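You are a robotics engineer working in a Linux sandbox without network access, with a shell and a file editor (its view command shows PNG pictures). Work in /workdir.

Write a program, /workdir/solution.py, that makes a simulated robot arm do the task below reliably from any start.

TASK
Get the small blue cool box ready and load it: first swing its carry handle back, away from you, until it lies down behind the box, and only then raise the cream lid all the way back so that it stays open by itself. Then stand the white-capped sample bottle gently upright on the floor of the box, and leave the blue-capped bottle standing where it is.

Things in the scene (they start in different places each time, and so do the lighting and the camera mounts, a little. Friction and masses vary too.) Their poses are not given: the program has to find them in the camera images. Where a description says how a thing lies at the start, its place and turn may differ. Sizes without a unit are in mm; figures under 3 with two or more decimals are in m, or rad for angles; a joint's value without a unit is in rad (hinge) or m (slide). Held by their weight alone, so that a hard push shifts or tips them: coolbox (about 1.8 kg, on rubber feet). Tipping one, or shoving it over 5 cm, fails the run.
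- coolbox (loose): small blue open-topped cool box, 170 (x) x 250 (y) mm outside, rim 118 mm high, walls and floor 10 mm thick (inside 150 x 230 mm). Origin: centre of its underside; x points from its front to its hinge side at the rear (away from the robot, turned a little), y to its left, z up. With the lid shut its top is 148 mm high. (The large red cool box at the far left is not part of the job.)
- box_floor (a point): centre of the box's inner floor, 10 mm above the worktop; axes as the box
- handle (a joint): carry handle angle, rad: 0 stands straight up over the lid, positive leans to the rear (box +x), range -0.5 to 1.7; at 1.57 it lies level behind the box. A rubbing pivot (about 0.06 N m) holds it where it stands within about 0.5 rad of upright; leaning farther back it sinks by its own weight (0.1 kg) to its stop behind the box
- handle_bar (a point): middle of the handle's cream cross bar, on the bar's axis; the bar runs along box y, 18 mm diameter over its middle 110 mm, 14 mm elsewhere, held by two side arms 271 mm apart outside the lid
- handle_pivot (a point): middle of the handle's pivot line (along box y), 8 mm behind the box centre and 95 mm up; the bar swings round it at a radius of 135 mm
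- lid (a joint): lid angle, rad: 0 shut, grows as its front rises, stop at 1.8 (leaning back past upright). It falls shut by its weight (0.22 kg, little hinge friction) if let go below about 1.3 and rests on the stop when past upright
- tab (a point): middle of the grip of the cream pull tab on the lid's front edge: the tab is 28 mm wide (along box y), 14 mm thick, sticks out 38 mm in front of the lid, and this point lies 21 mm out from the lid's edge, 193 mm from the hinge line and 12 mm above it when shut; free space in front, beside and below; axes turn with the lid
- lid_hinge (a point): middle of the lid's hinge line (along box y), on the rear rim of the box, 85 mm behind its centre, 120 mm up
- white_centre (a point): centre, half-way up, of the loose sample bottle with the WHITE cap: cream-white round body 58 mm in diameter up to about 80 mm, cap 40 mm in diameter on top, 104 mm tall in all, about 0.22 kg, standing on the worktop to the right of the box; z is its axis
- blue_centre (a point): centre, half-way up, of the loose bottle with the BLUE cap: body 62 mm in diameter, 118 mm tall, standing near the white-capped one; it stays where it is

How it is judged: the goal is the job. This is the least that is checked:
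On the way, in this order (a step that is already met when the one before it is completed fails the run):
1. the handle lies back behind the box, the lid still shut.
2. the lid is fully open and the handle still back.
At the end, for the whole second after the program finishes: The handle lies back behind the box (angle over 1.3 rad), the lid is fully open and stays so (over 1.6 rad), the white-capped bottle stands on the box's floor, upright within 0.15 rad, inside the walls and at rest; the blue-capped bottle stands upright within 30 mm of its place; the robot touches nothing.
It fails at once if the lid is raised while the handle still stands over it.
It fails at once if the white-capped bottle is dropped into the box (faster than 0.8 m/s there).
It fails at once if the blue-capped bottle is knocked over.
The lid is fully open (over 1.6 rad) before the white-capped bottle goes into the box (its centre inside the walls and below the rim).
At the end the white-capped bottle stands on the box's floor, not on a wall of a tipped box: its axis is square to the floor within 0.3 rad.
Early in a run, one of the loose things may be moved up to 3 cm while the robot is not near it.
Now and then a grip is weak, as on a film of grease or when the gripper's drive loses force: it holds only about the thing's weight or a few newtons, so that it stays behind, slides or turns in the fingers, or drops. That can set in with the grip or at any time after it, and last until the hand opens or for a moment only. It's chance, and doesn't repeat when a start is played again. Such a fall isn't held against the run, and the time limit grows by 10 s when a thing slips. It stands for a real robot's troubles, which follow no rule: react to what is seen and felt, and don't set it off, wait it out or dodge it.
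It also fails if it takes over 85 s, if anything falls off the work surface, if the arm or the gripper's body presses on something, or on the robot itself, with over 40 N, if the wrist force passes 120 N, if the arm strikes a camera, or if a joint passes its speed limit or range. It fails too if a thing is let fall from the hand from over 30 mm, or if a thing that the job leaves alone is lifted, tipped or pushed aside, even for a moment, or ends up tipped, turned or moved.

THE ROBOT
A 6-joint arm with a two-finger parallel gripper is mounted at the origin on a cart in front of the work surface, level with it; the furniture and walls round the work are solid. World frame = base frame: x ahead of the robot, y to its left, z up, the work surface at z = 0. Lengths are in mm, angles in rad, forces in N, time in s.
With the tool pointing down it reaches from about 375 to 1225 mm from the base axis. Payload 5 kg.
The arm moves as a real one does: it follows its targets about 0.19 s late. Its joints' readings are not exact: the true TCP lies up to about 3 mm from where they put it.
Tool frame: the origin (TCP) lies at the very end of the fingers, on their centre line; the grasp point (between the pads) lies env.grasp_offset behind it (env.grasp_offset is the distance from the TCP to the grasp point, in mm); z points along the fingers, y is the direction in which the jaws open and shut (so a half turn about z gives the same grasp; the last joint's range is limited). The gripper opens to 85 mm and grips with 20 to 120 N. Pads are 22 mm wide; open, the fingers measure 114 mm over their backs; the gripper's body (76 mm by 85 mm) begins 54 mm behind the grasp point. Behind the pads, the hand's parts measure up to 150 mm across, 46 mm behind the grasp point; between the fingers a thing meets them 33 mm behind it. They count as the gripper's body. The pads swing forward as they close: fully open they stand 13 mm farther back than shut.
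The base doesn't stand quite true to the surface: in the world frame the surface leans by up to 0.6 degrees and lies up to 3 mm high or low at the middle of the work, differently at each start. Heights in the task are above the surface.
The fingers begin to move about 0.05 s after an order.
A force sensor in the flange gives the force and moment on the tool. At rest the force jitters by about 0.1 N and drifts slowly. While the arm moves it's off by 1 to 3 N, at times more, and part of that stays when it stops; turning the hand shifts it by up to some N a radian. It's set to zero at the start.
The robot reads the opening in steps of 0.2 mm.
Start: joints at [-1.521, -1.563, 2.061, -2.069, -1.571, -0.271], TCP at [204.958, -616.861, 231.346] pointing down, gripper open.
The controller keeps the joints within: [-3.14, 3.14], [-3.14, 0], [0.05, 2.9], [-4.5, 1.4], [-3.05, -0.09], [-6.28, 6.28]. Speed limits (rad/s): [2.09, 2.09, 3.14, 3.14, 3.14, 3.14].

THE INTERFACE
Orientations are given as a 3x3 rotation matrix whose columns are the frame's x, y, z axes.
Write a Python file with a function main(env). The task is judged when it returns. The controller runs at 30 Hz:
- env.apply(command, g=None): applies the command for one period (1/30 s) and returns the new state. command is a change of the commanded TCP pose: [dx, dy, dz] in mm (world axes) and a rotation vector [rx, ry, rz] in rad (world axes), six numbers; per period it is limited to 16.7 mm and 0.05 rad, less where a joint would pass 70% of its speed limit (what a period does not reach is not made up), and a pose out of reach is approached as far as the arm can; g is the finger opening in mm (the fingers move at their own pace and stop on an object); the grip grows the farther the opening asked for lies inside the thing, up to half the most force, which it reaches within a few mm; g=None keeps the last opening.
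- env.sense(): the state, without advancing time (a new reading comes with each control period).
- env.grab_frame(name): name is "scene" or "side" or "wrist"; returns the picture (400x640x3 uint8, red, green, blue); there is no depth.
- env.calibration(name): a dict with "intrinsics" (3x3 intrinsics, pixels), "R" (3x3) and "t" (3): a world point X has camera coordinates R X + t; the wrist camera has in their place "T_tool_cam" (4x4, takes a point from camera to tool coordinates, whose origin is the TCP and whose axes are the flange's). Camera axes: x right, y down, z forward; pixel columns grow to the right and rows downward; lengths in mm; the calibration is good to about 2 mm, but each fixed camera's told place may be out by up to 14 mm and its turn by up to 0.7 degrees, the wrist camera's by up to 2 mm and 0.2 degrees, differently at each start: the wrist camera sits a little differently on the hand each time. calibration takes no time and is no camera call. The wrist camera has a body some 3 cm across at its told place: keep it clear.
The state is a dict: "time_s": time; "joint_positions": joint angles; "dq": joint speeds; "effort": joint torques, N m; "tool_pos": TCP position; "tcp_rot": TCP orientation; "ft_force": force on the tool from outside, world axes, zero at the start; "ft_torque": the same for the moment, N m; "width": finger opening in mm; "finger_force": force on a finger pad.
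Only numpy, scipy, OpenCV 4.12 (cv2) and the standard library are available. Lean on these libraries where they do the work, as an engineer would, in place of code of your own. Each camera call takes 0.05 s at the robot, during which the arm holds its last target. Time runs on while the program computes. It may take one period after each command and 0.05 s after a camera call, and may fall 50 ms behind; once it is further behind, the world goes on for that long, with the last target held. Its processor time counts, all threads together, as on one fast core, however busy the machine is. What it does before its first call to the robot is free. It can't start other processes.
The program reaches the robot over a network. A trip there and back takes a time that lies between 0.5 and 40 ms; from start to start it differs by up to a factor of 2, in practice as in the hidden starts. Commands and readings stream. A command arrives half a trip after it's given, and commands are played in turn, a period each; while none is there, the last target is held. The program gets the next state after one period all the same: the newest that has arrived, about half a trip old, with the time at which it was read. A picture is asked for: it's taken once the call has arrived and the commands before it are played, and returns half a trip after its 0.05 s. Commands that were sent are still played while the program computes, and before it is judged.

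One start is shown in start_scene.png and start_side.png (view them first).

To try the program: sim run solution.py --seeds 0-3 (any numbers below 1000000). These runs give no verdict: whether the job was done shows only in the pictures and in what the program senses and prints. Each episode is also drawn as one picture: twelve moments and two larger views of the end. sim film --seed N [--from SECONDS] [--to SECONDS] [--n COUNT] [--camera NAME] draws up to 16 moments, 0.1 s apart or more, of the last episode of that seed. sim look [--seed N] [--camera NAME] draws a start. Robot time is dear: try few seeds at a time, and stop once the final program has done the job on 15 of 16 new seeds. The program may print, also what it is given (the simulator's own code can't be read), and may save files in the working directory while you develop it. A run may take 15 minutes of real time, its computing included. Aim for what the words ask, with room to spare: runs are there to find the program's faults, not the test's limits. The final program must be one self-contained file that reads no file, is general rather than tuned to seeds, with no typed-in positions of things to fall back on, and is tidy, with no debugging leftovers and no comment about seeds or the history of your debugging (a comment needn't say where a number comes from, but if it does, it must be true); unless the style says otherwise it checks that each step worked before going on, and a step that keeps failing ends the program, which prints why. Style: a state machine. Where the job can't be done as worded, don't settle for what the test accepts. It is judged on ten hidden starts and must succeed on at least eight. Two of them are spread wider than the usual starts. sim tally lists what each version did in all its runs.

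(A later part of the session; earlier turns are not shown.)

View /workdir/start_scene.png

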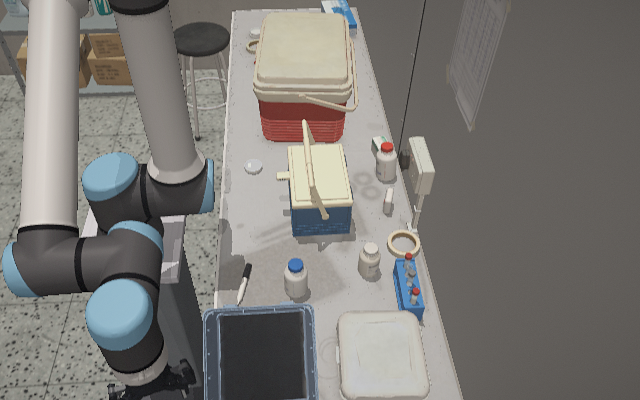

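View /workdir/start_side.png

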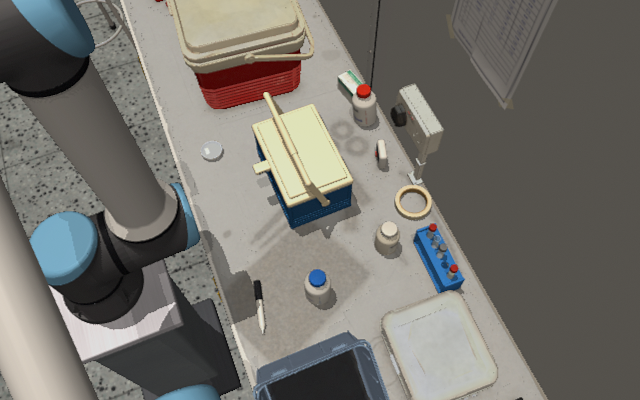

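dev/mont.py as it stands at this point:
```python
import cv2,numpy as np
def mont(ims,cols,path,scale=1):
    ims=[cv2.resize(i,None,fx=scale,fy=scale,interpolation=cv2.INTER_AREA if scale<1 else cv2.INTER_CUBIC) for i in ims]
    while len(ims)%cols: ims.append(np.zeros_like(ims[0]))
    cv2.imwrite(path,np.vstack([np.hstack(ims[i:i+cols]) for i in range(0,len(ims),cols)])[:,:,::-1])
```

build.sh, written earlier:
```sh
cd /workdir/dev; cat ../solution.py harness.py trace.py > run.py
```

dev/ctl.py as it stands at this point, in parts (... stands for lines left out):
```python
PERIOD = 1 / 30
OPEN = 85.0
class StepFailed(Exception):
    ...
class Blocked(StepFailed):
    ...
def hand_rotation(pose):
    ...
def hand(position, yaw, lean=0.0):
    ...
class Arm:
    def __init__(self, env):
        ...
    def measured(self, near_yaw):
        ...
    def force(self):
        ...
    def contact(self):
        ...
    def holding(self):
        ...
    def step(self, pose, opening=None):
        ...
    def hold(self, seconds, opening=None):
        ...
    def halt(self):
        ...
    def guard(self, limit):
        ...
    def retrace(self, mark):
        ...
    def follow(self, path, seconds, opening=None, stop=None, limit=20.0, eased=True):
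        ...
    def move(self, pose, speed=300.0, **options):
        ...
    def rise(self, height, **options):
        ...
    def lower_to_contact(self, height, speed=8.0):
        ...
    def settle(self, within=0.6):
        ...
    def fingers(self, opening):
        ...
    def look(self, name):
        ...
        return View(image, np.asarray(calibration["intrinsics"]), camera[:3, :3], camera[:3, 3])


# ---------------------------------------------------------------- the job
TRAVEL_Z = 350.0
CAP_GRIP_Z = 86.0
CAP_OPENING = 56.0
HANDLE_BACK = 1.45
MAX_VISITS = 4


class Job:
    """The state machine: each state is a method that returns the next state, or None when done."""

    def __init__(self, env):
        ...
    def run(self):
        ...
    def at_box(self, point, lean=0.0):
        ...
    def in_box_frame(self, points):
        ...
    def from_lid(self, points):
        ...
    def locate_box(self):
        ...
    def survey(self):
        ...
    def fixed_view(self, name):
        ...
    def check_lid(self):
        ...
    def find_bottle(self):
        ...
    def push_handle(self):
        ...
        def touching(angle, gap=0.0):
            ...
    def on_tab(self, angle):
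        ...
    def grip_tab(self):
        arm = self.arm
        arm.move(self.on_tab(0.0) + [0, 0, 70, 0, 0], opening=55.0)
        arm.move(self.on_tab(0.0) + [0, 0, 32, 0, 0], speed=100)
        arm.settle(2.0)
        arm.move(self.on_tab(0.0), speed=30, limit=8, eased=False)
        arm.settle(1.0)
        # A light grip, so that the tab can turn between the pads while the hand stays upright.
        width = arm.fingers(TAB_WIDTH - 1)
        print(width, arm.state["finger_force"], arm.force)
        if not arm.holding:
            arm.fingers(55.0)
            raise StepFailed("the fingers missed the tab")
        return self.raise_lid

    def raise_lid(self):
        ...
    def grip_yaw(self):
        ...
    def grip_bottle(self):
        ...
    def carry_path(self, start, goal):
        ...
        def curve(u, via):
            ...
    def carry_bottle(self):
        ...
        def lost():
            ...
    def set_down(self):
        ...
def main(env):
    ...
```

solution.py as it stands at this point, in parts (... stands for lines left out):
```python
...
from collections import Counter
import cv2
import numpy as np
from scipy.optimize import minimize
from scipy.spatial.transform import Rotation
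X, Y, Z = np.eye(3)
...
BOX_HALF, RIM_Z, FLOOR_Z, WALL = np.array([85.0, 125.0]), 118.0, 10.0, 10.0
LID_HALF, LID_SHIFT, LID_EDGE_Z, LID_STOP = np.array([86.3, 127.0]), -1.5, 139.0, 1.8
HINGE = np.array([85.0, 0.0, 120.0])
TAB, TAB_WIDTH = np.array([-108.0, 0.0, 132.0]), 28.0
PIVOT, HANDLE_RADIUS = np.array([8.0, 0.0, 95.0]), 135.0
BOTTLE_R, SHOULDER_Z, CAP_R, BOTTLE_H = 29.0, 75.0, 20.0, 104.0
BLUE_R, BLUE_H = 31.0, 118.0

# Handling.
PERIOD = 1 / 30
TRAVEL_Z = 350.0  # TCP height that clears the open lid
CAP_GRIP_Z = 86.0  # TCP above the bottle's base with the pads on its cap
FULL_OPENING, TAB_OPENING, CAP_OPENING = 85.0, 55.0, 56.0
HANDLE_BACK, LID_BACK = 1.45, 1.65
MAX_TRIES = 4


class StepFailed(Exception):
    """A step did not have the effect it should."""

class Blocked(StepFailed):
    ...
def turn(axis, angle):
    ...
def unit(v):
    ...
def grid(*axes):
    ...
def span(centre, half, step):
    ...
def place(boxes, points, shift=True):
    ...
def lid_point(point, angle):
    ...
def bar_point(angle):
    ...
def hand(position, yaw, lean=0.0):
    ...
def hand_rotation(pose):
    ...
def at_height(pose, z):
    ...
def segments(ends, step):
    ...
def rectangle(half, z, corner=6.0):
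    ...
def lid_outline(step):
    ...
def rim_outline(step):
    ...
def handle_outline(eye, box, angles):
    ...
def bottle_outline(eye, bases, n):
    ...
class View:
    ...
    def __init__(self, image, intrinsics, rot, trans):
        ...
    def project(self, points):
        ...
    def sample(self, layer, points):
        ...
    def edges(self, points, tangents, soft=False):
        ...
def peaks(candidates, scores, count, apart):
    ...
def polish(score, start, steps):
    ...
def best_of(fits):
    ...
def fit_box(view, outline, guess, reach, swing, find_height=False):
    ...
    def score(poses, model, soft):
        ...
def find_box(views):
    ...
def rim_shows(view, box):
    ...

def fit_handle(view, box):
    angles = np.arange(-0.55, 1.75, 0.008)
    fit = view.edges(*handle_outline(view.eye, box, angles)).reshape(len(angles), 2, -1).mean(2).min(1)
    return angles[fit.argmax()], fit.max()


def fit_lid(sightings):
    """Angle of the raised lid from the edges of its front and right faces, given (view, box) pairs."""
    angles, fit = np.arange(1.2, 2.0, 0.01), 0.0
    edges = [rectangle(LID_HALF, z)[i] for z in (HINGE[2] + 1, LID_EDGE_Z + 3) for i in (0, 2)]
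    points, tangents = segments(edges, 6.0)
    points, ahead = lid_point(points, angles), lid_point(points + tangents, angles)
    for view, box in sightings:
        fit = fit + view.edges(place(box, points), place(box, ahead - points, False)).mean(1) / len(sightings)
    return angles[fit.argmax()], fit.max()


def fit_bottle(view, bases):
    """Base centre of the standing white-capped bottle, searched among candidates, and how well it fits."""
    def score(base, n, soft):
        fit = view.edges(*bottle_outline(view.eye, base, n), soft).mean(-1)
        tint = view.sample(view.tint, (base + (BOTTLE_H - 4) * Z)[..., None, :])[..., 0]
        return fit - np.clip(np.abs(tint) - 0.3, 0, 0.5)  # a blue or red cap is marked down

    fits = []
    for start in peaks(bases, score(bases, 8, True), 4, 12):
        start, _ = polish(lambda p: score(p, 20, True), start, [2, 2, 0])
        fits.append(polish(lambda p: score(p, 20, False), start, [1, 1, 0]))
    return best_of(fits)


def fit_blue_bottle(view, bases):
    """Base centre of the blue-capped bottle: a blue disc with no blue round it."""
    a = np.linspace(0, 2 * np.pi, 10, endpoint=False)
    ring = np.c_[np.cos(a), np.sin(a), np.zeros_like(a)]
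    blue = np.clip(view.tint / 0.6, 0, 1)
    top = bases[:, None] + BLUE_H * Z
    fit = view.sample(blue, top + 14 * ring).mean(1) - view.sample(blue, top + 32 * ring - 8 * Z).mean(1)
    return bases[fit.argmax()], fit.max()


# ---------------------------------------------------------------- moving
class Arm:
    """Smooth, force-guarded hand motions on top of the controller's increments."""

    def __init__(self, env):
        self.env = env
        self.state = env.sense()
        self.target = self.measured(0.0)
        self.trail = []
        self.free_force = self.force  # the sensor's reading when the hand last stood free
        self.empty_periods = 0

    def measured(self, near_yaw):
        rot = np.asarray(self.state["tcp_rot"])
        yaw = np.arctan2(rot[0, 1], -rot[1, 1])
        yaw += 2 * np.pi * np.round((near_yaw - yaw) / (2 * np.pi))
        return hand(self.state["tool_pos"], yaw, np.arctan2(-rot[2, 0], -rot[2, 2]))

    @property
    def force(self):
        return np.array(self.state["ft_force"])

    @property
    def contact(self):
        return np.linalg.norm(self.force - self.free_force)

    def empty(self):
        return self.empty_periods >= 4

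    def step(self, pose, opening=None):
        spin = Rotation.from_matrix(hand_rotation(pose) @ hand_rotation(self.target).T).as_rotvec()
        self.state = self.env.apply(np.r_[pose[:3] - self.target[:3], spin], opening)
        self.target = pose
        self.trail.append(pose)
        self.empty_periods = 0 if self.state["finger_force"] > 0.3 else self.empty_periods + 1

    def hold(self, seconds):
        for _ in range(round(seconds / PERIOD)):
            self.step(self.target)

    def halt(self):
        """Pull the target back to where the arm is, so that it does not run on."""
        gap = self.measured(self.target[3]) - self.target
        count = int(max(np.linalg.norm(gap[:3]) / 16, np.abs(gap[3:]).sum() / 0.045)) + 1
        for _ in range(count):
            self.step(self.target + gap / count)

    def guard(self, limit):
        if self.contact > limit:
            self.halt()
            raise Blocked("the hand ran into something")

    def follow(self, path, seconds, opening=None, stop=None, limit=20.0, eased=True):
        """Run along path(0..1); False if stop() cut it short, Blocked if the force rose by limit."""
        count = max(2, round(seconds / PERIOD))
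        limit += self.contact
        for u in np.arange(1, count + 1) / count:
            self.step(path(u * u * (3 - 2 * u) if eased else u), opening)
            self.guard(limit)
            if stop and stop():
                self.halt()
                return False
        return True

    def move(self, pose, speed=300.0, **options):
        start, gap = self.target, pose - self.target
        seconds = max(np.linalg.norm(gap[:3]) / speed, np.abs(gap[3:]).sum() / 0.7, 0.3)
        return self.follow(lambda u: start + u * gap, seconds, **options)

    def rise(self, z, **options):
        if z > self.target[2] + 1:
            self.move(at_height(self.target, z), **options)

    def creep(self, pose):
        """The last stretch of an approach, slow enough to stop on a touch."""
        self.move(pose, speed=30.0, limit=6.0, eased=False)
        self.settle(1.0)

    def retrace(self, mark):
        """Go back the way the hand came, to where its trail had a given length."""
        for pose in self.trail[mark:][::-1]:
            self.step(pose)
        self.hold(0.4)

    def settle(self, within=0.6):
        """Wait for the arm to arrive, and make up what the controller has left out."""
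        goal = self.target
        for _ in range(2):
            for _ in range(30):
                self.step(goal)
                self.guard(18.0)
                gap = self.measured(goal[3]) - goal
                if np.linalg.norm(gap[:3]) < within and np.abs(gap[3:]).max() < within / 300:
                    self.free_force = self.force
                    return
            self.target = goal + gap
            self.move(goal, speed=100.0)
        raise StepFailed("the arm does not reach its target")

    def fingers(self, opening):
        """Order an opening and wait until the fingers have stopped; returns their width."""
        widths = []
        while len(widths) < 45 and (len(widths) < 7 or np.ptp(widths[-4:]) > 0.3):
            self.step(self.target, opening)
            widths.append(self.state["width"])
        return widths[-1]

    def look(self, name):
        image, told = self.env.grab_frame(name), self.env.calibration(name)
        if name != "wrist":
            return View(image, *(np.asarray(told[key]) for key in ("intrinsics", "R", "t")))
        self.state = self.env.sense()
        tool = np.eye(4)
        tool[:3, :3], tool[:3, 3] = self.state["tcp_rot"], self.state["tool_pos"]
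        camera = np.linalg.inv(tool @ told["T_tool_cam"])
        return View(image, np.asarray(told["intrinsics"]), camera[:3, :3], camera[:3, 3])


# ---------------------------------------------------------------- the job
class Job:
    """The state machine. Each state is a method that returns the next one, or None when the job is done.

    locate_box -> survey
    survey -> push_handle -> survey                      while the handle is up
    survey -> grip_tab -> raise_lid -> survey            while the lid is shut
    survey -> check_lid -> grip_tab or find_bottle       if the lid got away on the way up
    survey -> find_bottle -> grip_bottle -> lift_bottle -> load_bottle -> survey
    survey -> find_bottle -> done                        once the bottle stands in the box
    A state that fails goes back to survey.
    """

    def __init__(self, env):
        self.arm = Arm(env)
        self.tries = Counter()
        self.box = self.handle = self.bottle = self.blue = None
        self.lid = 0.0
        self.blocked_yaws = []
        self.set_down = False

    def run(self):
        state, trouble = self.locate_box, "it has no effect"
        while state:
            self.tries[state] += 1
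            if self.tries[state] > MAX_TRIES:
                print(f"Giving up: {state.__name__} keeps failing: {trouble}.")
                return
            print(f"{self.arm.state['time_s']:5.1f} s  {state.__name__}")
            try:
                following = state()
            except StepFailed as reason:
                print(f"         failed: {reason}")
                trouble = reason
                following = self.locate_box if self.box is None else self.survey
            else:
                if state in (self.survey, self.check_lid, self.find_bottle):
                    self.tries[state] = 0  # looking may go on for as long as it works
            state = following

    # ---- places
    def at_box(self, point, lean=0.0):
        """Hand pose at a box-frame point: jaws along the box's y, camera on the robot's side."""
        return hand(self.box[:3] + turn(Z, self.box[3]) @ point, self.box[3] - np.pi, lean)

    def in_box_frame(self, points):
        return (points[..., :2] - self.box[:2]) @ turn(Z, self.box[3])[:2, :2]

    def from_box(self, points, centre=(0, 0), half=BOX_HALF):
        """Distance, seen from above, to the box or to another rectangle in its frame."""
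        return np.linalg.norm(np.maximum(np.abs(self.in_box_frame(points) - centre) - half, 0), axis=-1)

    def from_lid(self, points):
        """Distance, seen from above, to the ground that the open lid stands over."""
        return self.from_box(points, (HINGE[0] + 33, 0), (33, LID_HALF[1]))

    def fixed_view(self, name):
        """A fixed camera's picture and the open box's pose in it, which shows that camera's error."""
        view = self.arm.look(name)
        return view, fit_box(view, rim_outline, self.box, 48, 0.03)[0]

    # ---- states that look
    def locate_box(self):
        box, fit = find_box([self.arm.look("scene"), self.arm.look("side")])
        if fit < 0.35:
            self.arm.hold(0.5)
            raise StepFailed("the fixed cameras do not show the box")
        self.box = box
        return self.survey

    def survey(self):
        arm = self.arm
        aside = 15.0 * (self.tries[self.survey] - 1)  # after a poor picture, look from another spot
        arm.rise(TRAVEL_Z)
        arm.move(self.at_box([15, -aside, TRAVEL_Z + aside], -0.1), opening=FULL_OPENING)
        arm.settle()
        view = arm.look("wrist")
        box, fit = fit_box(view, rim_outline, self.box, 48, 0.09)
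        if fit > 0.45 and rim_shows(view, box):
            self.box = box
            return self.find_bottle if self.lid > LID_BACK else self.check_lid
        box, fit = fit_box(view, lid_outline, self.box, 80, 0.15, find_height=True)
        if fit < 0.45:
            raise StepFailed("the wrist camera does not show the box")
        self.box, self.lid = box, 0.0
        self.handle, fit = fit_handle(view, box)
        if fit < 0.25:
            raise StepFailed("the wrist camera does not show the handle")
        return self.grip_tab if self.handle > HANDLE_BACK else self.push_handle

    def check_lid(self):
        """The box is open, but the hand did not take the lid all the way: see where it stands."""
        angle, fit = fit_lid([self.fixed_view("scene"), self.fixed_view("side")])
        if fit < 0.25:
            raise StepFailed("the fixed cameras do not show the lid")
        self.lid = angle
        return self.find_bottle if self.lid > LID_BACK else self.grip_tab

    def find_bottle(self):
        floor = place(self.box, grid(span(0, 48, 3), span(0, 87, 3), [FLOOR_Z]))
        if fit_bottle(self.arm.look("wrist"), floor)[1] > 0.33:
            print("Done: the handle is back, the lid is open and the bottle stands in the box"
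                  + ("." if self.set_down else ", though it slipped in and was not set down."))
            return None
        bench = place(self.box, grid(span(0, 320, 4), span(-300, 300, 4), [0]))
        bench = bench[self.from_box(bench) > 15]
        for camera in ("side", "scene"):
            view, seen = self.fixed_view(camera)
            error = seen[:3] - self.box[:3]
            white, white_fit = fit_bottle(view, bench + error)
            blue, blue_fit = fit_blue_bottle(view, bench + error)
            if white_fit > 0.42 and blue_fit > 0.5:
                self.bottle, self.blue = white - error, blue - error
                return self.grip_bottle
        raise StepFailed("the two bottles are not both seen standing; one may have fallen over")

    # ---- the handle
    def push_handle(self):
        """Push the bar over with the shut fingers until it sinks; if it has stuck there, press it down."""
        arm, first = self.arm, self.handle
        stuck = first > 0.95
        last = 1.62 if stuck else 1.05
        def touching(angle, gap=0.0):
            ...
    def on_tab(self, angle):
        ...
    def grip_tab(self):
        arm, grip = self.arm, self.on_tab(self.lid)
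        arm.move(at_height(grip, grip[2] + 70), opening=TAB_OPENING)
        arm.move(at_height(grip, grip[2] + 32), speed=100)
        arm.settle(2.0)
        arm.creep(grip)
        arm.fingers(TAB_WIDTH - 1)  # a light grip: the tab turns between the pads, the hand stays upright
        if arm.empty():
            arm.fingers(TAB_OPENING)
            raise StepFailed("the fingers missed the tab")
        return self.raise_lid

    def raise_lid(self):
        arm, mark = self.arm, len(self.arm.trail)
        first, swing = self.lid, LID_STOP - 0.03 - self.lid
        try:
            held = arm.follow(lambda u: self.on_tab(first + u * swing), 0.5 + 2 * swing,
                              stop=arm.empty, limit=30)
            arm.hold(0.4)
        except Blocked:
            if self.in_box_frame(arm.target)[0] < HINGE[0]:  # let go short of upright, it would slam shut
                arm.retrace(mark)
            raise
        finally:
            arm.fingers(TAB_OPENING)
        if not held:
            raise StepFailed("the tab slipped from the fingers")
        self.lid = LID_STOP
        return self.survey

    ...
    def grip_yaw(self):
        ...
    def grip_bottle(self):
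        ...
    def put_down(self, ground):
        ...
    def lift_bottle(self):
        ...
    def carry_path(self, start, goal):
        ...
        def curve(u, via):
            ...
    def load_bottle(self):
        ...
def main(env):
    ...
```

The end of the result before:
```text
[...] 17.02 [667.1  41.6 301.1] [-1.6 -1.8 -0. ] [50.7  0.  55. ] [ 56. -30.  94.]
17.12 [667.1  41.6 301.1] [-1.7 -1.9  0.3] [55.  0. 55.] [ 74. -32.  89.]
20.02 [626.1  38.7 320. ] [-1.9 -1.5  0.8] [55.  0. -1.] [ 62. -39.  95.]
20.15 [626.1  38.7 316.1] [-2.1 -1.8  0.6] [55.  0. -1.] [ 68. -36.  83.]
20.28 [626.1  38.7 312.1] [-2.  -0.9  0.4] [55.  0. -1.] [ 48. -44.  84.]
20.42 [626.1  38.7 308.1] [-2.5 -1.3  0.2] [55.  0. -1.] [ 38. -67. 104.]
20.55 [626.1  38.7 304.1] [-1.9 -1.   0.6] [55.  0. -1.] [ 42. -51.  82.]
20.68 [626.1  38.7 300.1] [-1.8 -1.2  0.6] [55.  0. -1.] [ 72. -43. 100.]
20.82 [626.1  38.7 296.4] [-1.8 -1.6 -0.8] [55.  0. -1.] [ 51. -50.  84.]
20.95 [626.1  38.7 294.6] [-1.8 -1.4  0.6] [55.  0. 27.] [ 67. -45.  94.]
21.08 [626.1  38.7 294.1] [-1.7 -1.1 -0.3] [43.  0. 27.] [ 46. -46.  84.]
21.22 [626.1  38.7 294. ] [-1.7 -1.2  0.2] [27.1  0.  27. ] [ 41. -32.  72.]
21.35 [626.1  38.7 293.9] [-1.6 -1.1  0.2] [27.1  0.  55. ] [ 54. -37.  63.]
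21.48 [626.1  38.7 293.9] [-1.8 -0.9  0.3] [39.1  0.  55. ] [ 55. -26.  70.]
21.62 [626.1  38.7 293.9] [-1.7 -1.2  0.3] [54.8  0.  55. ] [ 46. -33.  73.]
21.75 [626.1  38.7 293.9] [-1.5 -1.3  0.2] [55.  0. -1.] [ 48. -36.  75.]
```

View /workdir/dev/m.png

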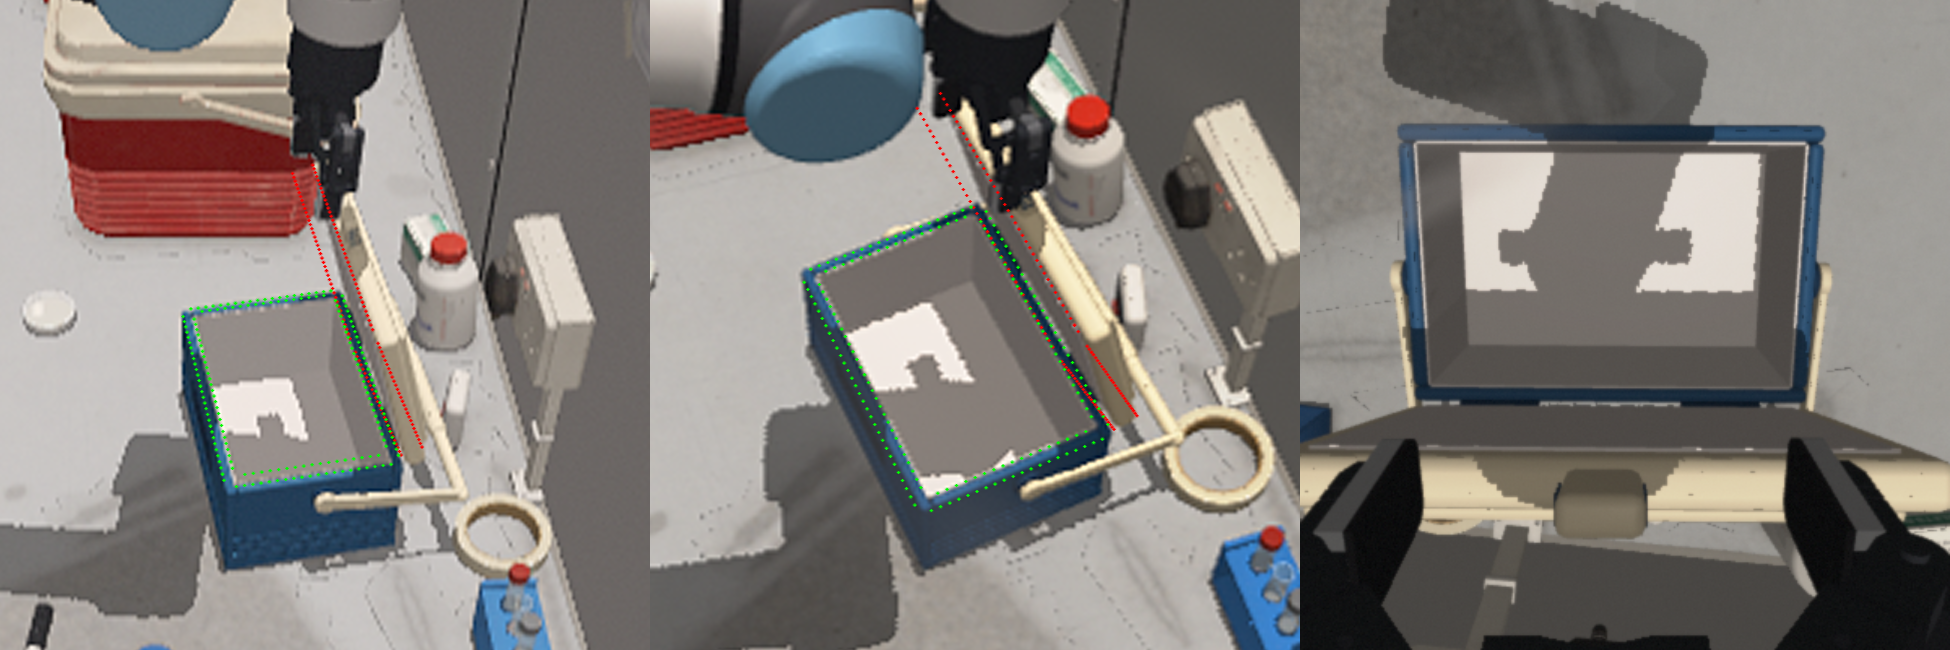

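```bash
cd /workdir; python3 - <<'E'
c=open('solution.py').read()
def rep(a,b):
    global c
    assert c.count(a)==1,(a,c.count(a)); c=c.replace(a,b)
a=c.index("def fit_lid(");b=c.index("def fit_bottle(");c=c[:a]+c[b:]
a=c.index("    def check_lid(");b=c.index("    def find_bottle(");c=c[:a]+c[b:]
a=c.index("    def fixed_view(");b=c.index("    # ---- states that look");c=c[:a]+c[b:]
rep('''            view, seen = self.fixed_view(camera)
            error = seen[:3] - self.box[:3]
''','''            view = self.arm.look(camera)
            # Where the box appears, against where it is, shows this camera's error.
            error = fit_box(view, rim_outline, self.box, 48, 0.03)[0][:3] - self.box[:3]
''')
rep("self.find_bottle if self.lid > LID_BACK else self.check_lid","self.find_bottle if self.lid_at_stop else self.push_lid")
rep("self.box, self.lid = box, 0.0","self.box, self.lid_at_stop = box, False")
rep("        self.lid = 0.0\n","")
rep("        self.set_down = False\n","        self.lid_at_stop = self.set_down = False\n")
rep("HANDLE_BACK, LID_BACK = 1.45, 1.65","HANDLE_BACK = 1.45")
rep("(self.survey, self.check_lid, self.find_bottle)","(self.survey, self.find_bottle)")
rep("survey -> check_lid -> grip_tab or find_bottle       if the lid got away on the way up","survey -> push_lid -> survey                         if the lid got away but stayed up")
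rep("self.on_tab(self.lid)","self.on_tab(0.0)")
rep('''        first, swing = self.lid, LID_STOP - 0.03 - self.lid
''','')
rep('''arm.follow(lambda u: self.on_tab(first + u * swing), 0.5 + 2 * swing,
                              stop=arm.empty, limit=30)''','''arm.follow(lambda u: self.on_tab(u * (LID_STOP - 0.03)), 4.0, stop=arm.empty, limit=30)''')
rep('''        self.lid = LID_STOP
        return self.survey
''','''        self.lid_at_stop = True
        return self.survey

    def push_lid(self):
        """A lid let go near upright can stay balanced there: sweep it to its stop with the shut fingers."""
        arm = self.arm

        def under_tab(angle):
            return self.at_box(lid_point(TAB - 7 * Z, angle) - 11 * X - 12 * Z)

        arm.move(at_height(under_tab(1.05), TRAVEL_Z), opening=0.0)
        arm.fingers(0.0)
        arm.move(under_tab(1.05), speed=60, limit=10)
        arm.follow(lambda u: under_tab(1.05 + u * (LID_STOP - 1.12)), 2.0, limit=10)
        arm.hold(0.4)
        self.lid_at_stop = True
        return self.survey
''')
open('solution.py','w').write(c)
E
sed -i "s/'fit_lid', //" dev/trace.py; sh dev/build.sh
(cat dev/run.py; echo "FAULT = lambda s, n: 15 < n['finger_force'] < 40 and n['tool_pos'][2] > 280 and n['tool_pos'][0] > 640") > dev/f1.py; sim run dev/f1.py --seeds 124 | grep -v rim_outline
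(cat dev/run.py; cat <<'E'
# report a weak grip once during the lift, without changing the real grip
_apply = _Log.apply
def _weak(s, c, g=None):
    st = dict(_apply(s, c, g))
    if st['finger_force'] > 40 and st['tool_pos'][2] > 150 and not s.fired: s.fired = True; st['finger_force'] = 10.0; print('WEAK')
    return st
_Log.apply = _weak
E
) > dev/f2.py; sim run dev/f2.py --seeds 116 | grep -v rim_outline
```

```text
seed 124: ran (44.07 s, 2.14 s of it while the program computed)
  peaks (forces smoothed over 0.04 s; joint_speed as a share of its limit): {'wrist_N': 12.79, 'joint_speed': 0.59}
  printed:
    r5785
      0.0 s  locate_box
                find_box  [581.39  34.5    0.     0.09] 0.59
      0.0 s  survey
                fit_box lid_outline [599.54  34.33  -2.36   0.12] 0.69
                fit_handle  0.11 0.7
      4.6 s  push_handle
      8.6 s  survey
                fit_box lid_outline [599.26  33.79  -2.25   0.12] 0.77
                fit_handle  1.72 0.63
     10.1 s  grip_tab
     13.4 s  raise_lid
    INJECT 16.1917 [640.35  38.15 296.61]
             failed: the tab slipped from the fingers
     17.3 s  survey
     18.4 s  push_lid
     22.9 s  survey
     24.1 s  find_bottle
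                fit_bottle  [553.3  -27.34   7.75] 0.25
                fit_bottle  [ 558.39 -292.39   -2.25] 0.64
                fit_blue_bottle  [ 429.92 -277.48   -2.25] 1.0
     24.2 s  grip_bottle
                fit_bottle  [ 578.15 -298.75   -2.25] 0.39
     31.5 s  lift_bottle
     32.6 s  load_bottle
     39.2 s  survey
     42.5 s  find_bottle
                fit_bottle  [585.74  36.61   7.75] 0.52
    Done: the handle is back, the lid is open and the bottle stands in the box.
seed 124 drawn, picture: /workdir/pics/film_36_124.png
1 run
seed 116: ran (54.51 s, 2.52 s of it while the program computed)
  peaks (forces smoothed over 0.04 s; joint_speed as a share of its limit): {'wrist_N': 13.4, 'joint_speed': 0.6}
  printed:
    r67614
      0.0 s  locate_box
                find_box  [535.62  30.85   0.     0.18] 0.49
      0.0 s  survey
                fit_box lid_outline [541.7   37.51   2.37   0.19] 0.72
                fit_handle  0.0 0.55
      4.5 s  push_handle
      8.6 s  survey
                fit_box lid_outline [541.42  37.14   2.41   0.19] 0.79
                fit_handle  1.71 0.74
     10.1 s  grip_tab
     13.4 s  raise_lid
     18.2 s  survey
     19.5 s  find_bottle
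                fit_bottle  [570.89  44.86  12.41] 0.16
                fit_bottle  [ 506.19 -201.17    2.41] 0.67
                fit_blue_bottle  [ 597.77 -230.84    2.41] 0.99
     19.7 s  grip_bottle
                fit_bottle  [ 501.68 -198.51    2.41] 0.39
     26.8 s  lift_bottle
    WEAK
             failed: the grip on the bottle went weak
     32.1 s  survey
     35.3 s  find_bottle
                fit_bottle  [570.82  44.52  12.41] 0.16
                fit_bottle  [ 506.16 -201.49    2.41] 0.67
                fit_blue_bottle  [ 598.18 -230.72    2.41] 0.99
     35.5 s  grip_bottle
                fit_bottle  [ 500.9  -200.44    2.41] 0.44
     42.6 s  lift_bottle
     43.6 s  load_bottle
     49.8 s  survey
     53.0 s  find_bottle
                fit_bottle  [527.29  40.38  12.41] 0.43
    Done: the handle is back, the lid is open and the bottle stands in the box.
seed 116 drawn, picture: /workdir/pics/film_37_116.png
1 run
```

```bash
cd /workdir; python3 - <<'E'
c=open('solution.py').read()
a=c.index("    def find_bottle(");b=c.index("    # ---- the handle")
c=c[:a]+'''    def bottle_in_box(self):
        floor = place(self.box, grid(span(0, 48, 3), span(0, 87, 3), [FLOOR_Z]))
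        return fit_bottle(self.arm.look("wrist"), floor)[1] > 0.33

    def find_bottle(self):
        if self.set_down and self.bottle_in_box():
            print("Done: the handle is back, the lid is open and the bottle stands in the box.")
            return None
        bench = place(self.box, grid(span(0, 320, 4), span(-300, 300, 4), [0]))
        bench = bench[self.from_box(bench) > 15]
        for camera in ("side", "scene"):
            view = self.arm.look(camera)
            # Where the box appears, against where it is, shows this camera's error.
            error = fit_box(view, rim_outline, self.box, 48, 0.03)[0][:3] - self.box[:3]
            white, white_fit = fit_bottle(view, bench + error)
            blue, blue_fit = fit_blue_bottle(view, bench + error)
            if white_fit > 0.42 and blue_fit > 0.5:
                self.bottle, self.blue = white - error, blue - error
                return self.grip_bottle
        if self.bottle is not None and self.bottle_in_box():
            print("Done: the bottle stands in the open box, though it slipped in and was not set down.")
            return None
        raise StepFailed("the two bottles are not both seen standing; one may have fallen over")

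'''+c[b:]
open('solution.py','w').write(c)
E
python3 -m pyflakes solution.py 2>&1 | head; sim run solution.py --seeds 1000-1007 > dev/final1.txt; grep -E "^seed|peaks|failed|Done|Giving|Error" dev/final1.txt
```

View /workdir/pics/film_36_124.png

```text
seed 1000: ran (40.93 s, 2.01 s of it while the program computed)
  peaks (forces smoothed over 0.04 s; joint_speed as a share of its limit): {'wrist_N': 12.12, 'joint_speed': 0.62}
    Done: the handle is back, the lid is open and the bottle stands in the box.
seed 1001: ran (38.9 s, 1.78 s of it while the program computed)
  peaks (forces smoothed over 0.04 s; joint_speed as a share of its limit): {'wrist_N': 9.31, 'joint_speed': 0.58}
    Done: the handle is back, the lid is open and the bottle stands in the box.
seed 1002: ran (66.18 s, 2.67 s of it while the program computed)
  peaks (forces smoothed over 0.04 s; joint_speed as a share of its limit): {'wrist_N': 12.07, 'joint_speed': 0.62}
             failed: the grip on the bottle went weak
             failed: the grip on the bottle went weak
    Done: the handle is back, the lid is open and the bottle stands in the box.
seed 1003: ran (38.96 s, 1.95 s of it while the program computed)
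  peaks (forces smoothed over 0.04 s; joint_speed as a share of its limit): {'wrist_N': 10.16, 'joint_speed': 0.6}
    Done: the handle is back, the lid is open and the bottle stands in the box.
seed 1004: ran (53.31 s, 2.34 s of it while the program computed)
  peaks (forces smoothed over 0.04 s; joint_speed as a share of its limit): {'wrist_N': 16.75, 'joint_speed': 0.59}
             failed: the grip on the bottle went weak
    Done: the handle is back, the lid is open and the bottle stands in the box.
seed 1005: ran (38.58 s, 1.75 s of it while the program computed)
  peaks (forces smoothed over 0.04 s; joint_speed as a share of its limit): {'wrist_N': 13.2, 'joint_speed': 0.6}
    Done: the handle is back, the lid is open and the bottle stands in the box.
seed 1006: ran (39.19 s, 1.85 s of it while the program computed)
  peaks (forces smoothed over 0.04 s; joint_speed as a share of its limit): {'wrist_N': 12.7, 'joint_speed': 0.57}
    Done: the handle is back, the lid is open and the bottle stands in the box.
seed 1007: ran (40.2 s, 1.85 s of it while the program computed)
  peaks (forces smoothed over 0.04 s; joint_speed as a share of its limit): {'wrist_N': 14.46, 'joint_speed': 0.6}
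    Done: the handle is back, the lid is open and the bottle stands in the box.
seed 1000 drawn, picture: /workdir/pics/film_45_1000.png
seed 1001 drawn, picture: /workdir/pics/film_45_1001.png
seed 1002 drawn, picture: /workdir/pics/film_45_1002.png
seed 1003 drawn, picture: /workdir/pics/film_45_1003.png
seed 1004 drawn, picture: /workdir/pics/film_45_1004.png
seed 1005 drawn, picture: /workdir/pics/film_45_1005.png
seed 1006 drawn, picture: /workdir/pics/film_45_1006.png
seed 1007 drawn, picture: /workdir/pics/film_45_1007.png
```

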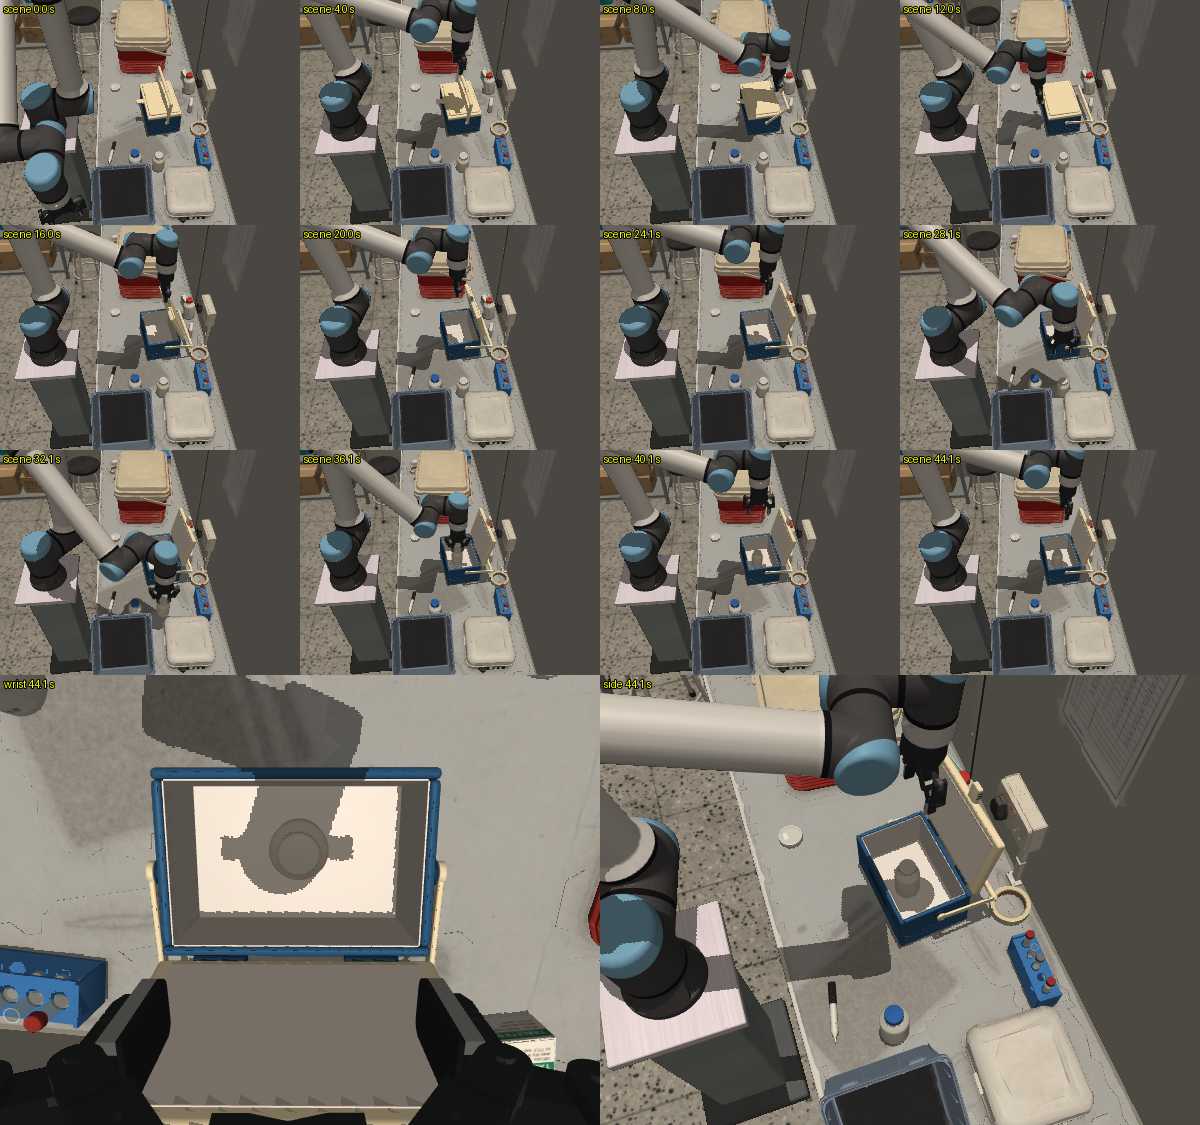

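```bash
cd /workdir; sim run solution.py --seeds 1008-1015 > dev/final2.txt; grep -E "^seed|peaks|failed|Done|Giving|Error" dev/final2.txt; grep -A22 "^seed 1002: " dev/final1.txt; sim tally | tail -4; sim film --seed 1002 --from 26 --to 29 --n 8 --camera wrist
```

```text
seed 1008: ran (38.33 s, 1.8 s of it while the program computed)
  peaks (forces smoothed over 0.04 s; joint_speed as a share of its limit): {'wrist_N': 16.3, 'joint_speed': 0.61}
    Done: the handle is back, the lid is open and the bottle stands in the box.
seed 1009: ran (40.06 s, 1.87 s of it while the program computed)
  peaks (forces smoothed over 0.04 s; joint_speed as a share of its limit): {'wrist_N': 11.34, 'joint_speed': 0.62}
    Done: the handle is back, the lid is open and the bottle stands in the box.
seed 1010: ran (38.34 s, 1.81 s of it while the program computed)
  peaks (forces smoothed over 0.04 s; joint_speed as a share of its limit): {'wrist_N': 14.29, 'joint_speed': 0.61}
    Done: the handle is back, the lid is open and the bottle stands in the box.
seed 1011: ran (40.5 s, 1.88 s of it while the program computed)
  peaks (forces smoothed over 0.04 s; joint_speed as a share of its limit): {'wrist_N': 14.47, 'joint_speed': 0.53}
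    Done: the handle is back, the lid is open and the bottle stands in the box.
seed 1012: ran (39.55 s, 1.88 s of it while the program computed)
  peaks (forces smoothed over 0.04 s; joint_speed as a share of its limit): {'wrist_N': 13.83, 'joint_speed': 0.63}
    Done: the handle is back, the lid is open and the bottle stands in the box.
seed 1013: ran (39.4 s, 1.82 s of it while the program computed)
  peaks (forces smoothed over 0.04 s; joint_speed as a share of its limit): {'wrist_N': 11.15, 'joint_speed': 0.58}
    Done: the handle is back, the lid is open and the bottle stands in the box.
seed 1014: ran (38.93 s, 1.75 s of it while the program computed)
  peaks (forces smoothed over 0.04 s; joint_speed as a share of its limit): {'wrist_N': 13.36, 'joint_speed': 0.61}
    Done: the handle is back, the lid is open and the bottle stands in the box.
seed 1015: ran (40.54 s, 1.78 s of it while the program computed)
  peaks (forces smoothed over 0.04 s; joint_speed as a share of its limit): {'wrist_N': 12.12, 'joint_speed': 0.63}
    Done: the handle is back, the lid is open and the bottle stands in the box.
seed 1008 drawn, picture: /workdir/pics/film_53_1008.png
seed 1009 drawn, picture: /workdir/pics/film_53_1009.png
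seed 1010 drawn, picture: /workdir/pics/film_53_1010.png
seed 1011 drawn, picture: /workdir/pics/film_53_1011.png
seed 1012 drawn, picture: /workdir/pics/film_53_1012.png
seed 1013 drawn, picture: /workdir/pics/film_53_1013.png
seed 1014 drawn, picture: /workdir/pics/film_53_1014.png
seed 1015 drawn, picture: /workdir/pics/film_53_1015.png
seed 1002: ran (66.18 s, 2.67 s of it while the program computed)
  peaks (forces smoothed over 0.04 s; joint_speed as a share of its limit): {'wrist_N': 12.07, 'joint_speed': 0.62}
  printed:
      0.0 s  locate_box
      0.0 s  survey
      4.8 s  push_handle
      9.0 s  survey
     10.5 s  grip_tab
     13.8 s  raise_lid
     18.6 s  survey
     19.9 s  find_bottle
     19.9 s  grip_bottle
     27.3 s  lift_bottle
             failed: the grip on the bottle went weak
     29.4 s  survey
     33.0 s  find_bottle
     33.0 s  grip_bottle
     40.5 s  lift_bottle
             failed: the grip on the bottle went weak
     42.5 s  survey
     46.1 s  find_bottle
     46.1 s  grip_bottle
     53.5 s  lift_bottle
version 11, dev/f1.py: 1 runs, on seeds 124; peak wrist force 7 N, highest fall 0 mm, largest shift of a thing to be left alone 0 mm
version 12, dev/f1.py: 1 runs, on seeds 124; peak wrist force 13 N, highest fall 0 mm, largest shift of a thing to be left alone 0 mm
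version 13, dev/f2.py: 1 runs, on seeds 116; peak wrist force 13 N, highest fall 0 mm, largest shift of a thing to be left alone 0 mm
version 14, solution.py as it stands: 16 runs, on seeds 1000-1015; peak wrist force 17 N, highest fall 0 mm, largest shift of a thing to be left alone 0 mm
picture: /workdir/pics/part_2_1002.png
```

```bash
cd /workdir/dev; python3 -c "
from mont import *
import glob
ims=[]
for s in range(1000,1016):
    im=cv2.imread(glob.glob(f'../pics/film_*_{s}.png')[0])[675:,:,::-1][40:440,700:1120].copy();cv2.putText(im,str(s),(5,25),0,.8,(255,255,0),2);ims.append(im)
mont(ims,4,'m.png',1.1)"; cd ..; grep -n -i -E "seed|debug|todo" solution.py; wc -l solution.py; python3 - <<'E'
import ast,re
s=open('/workdir/solution.py').read()
for n in set(re.findall(r'\b[A-Z][A-Z_]+\b',s))|{f.name for f in ast.walk(ast.parse(s)) if isinstance(f,ast.FunctionDef)}:
    if len(re.findall(r'\b'+n+r'\b',s))<2: print('used once:',n)
E
```

View /workdir/dev/m.png

View /workdir/pics/part_2_1002.png

```text
656 solution.py
used once: main
used once: INTER_LINEAR
```

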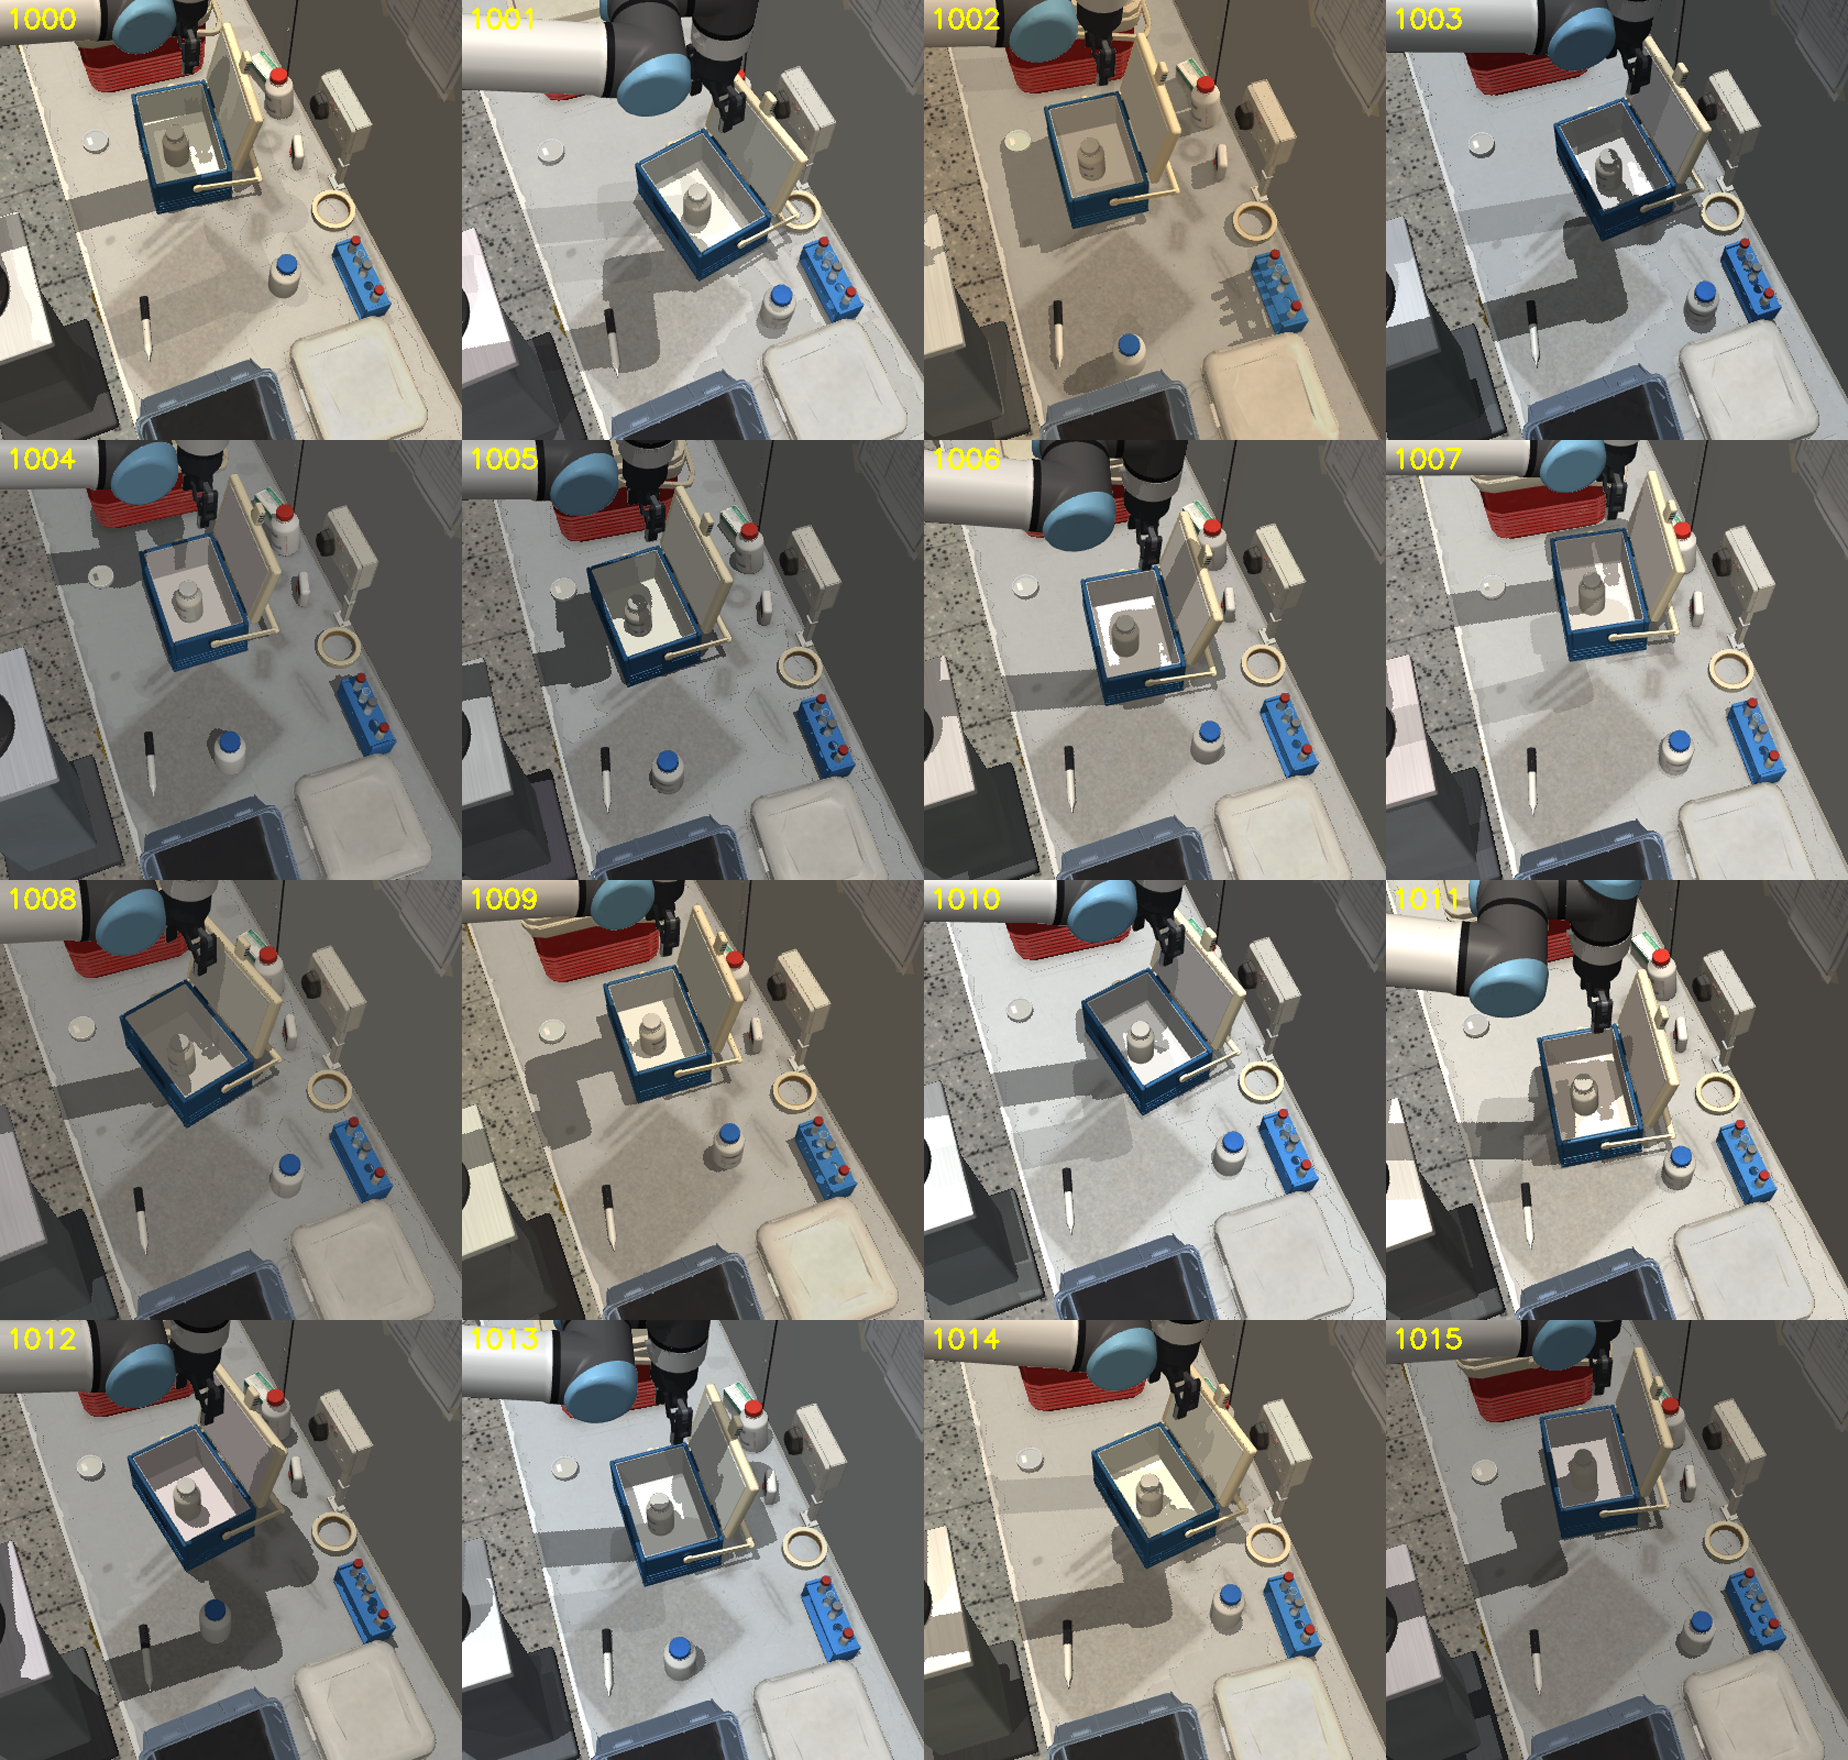

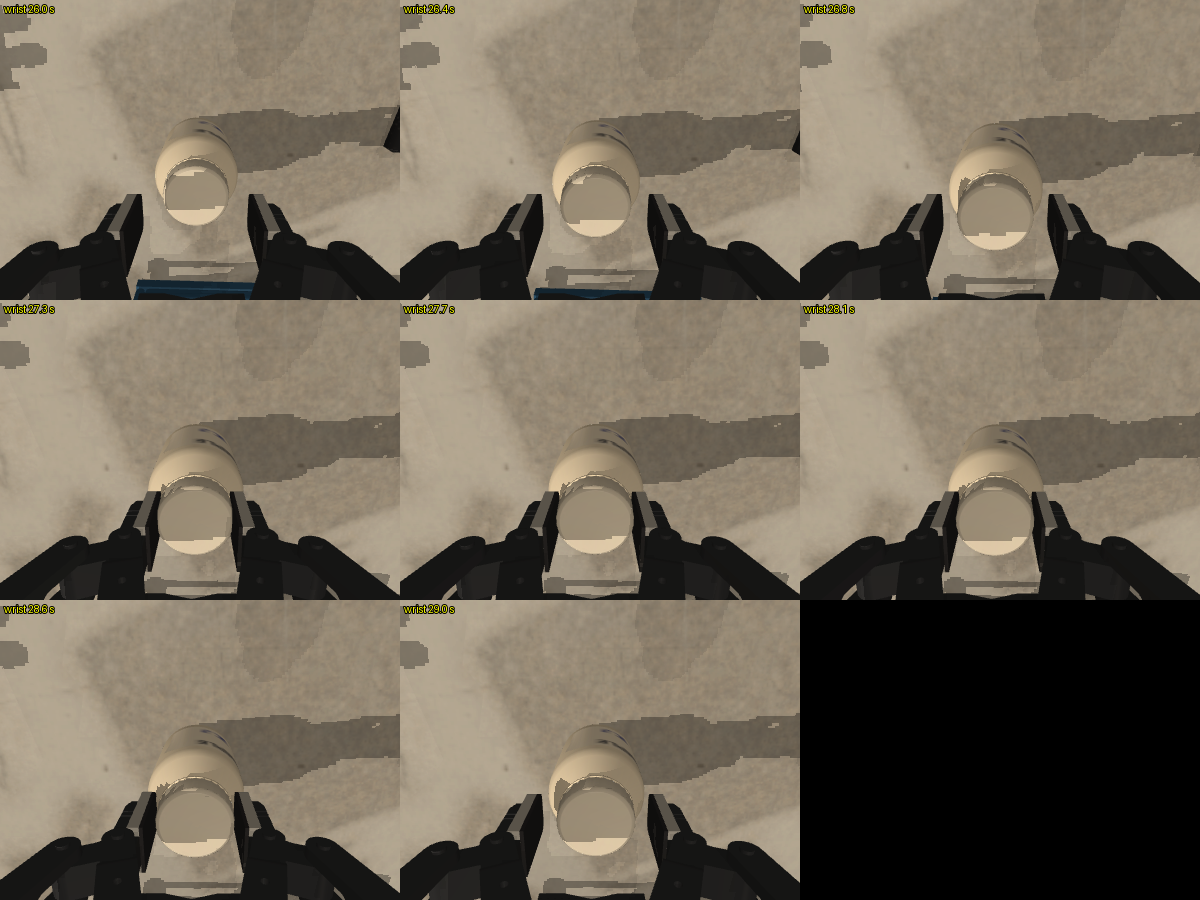

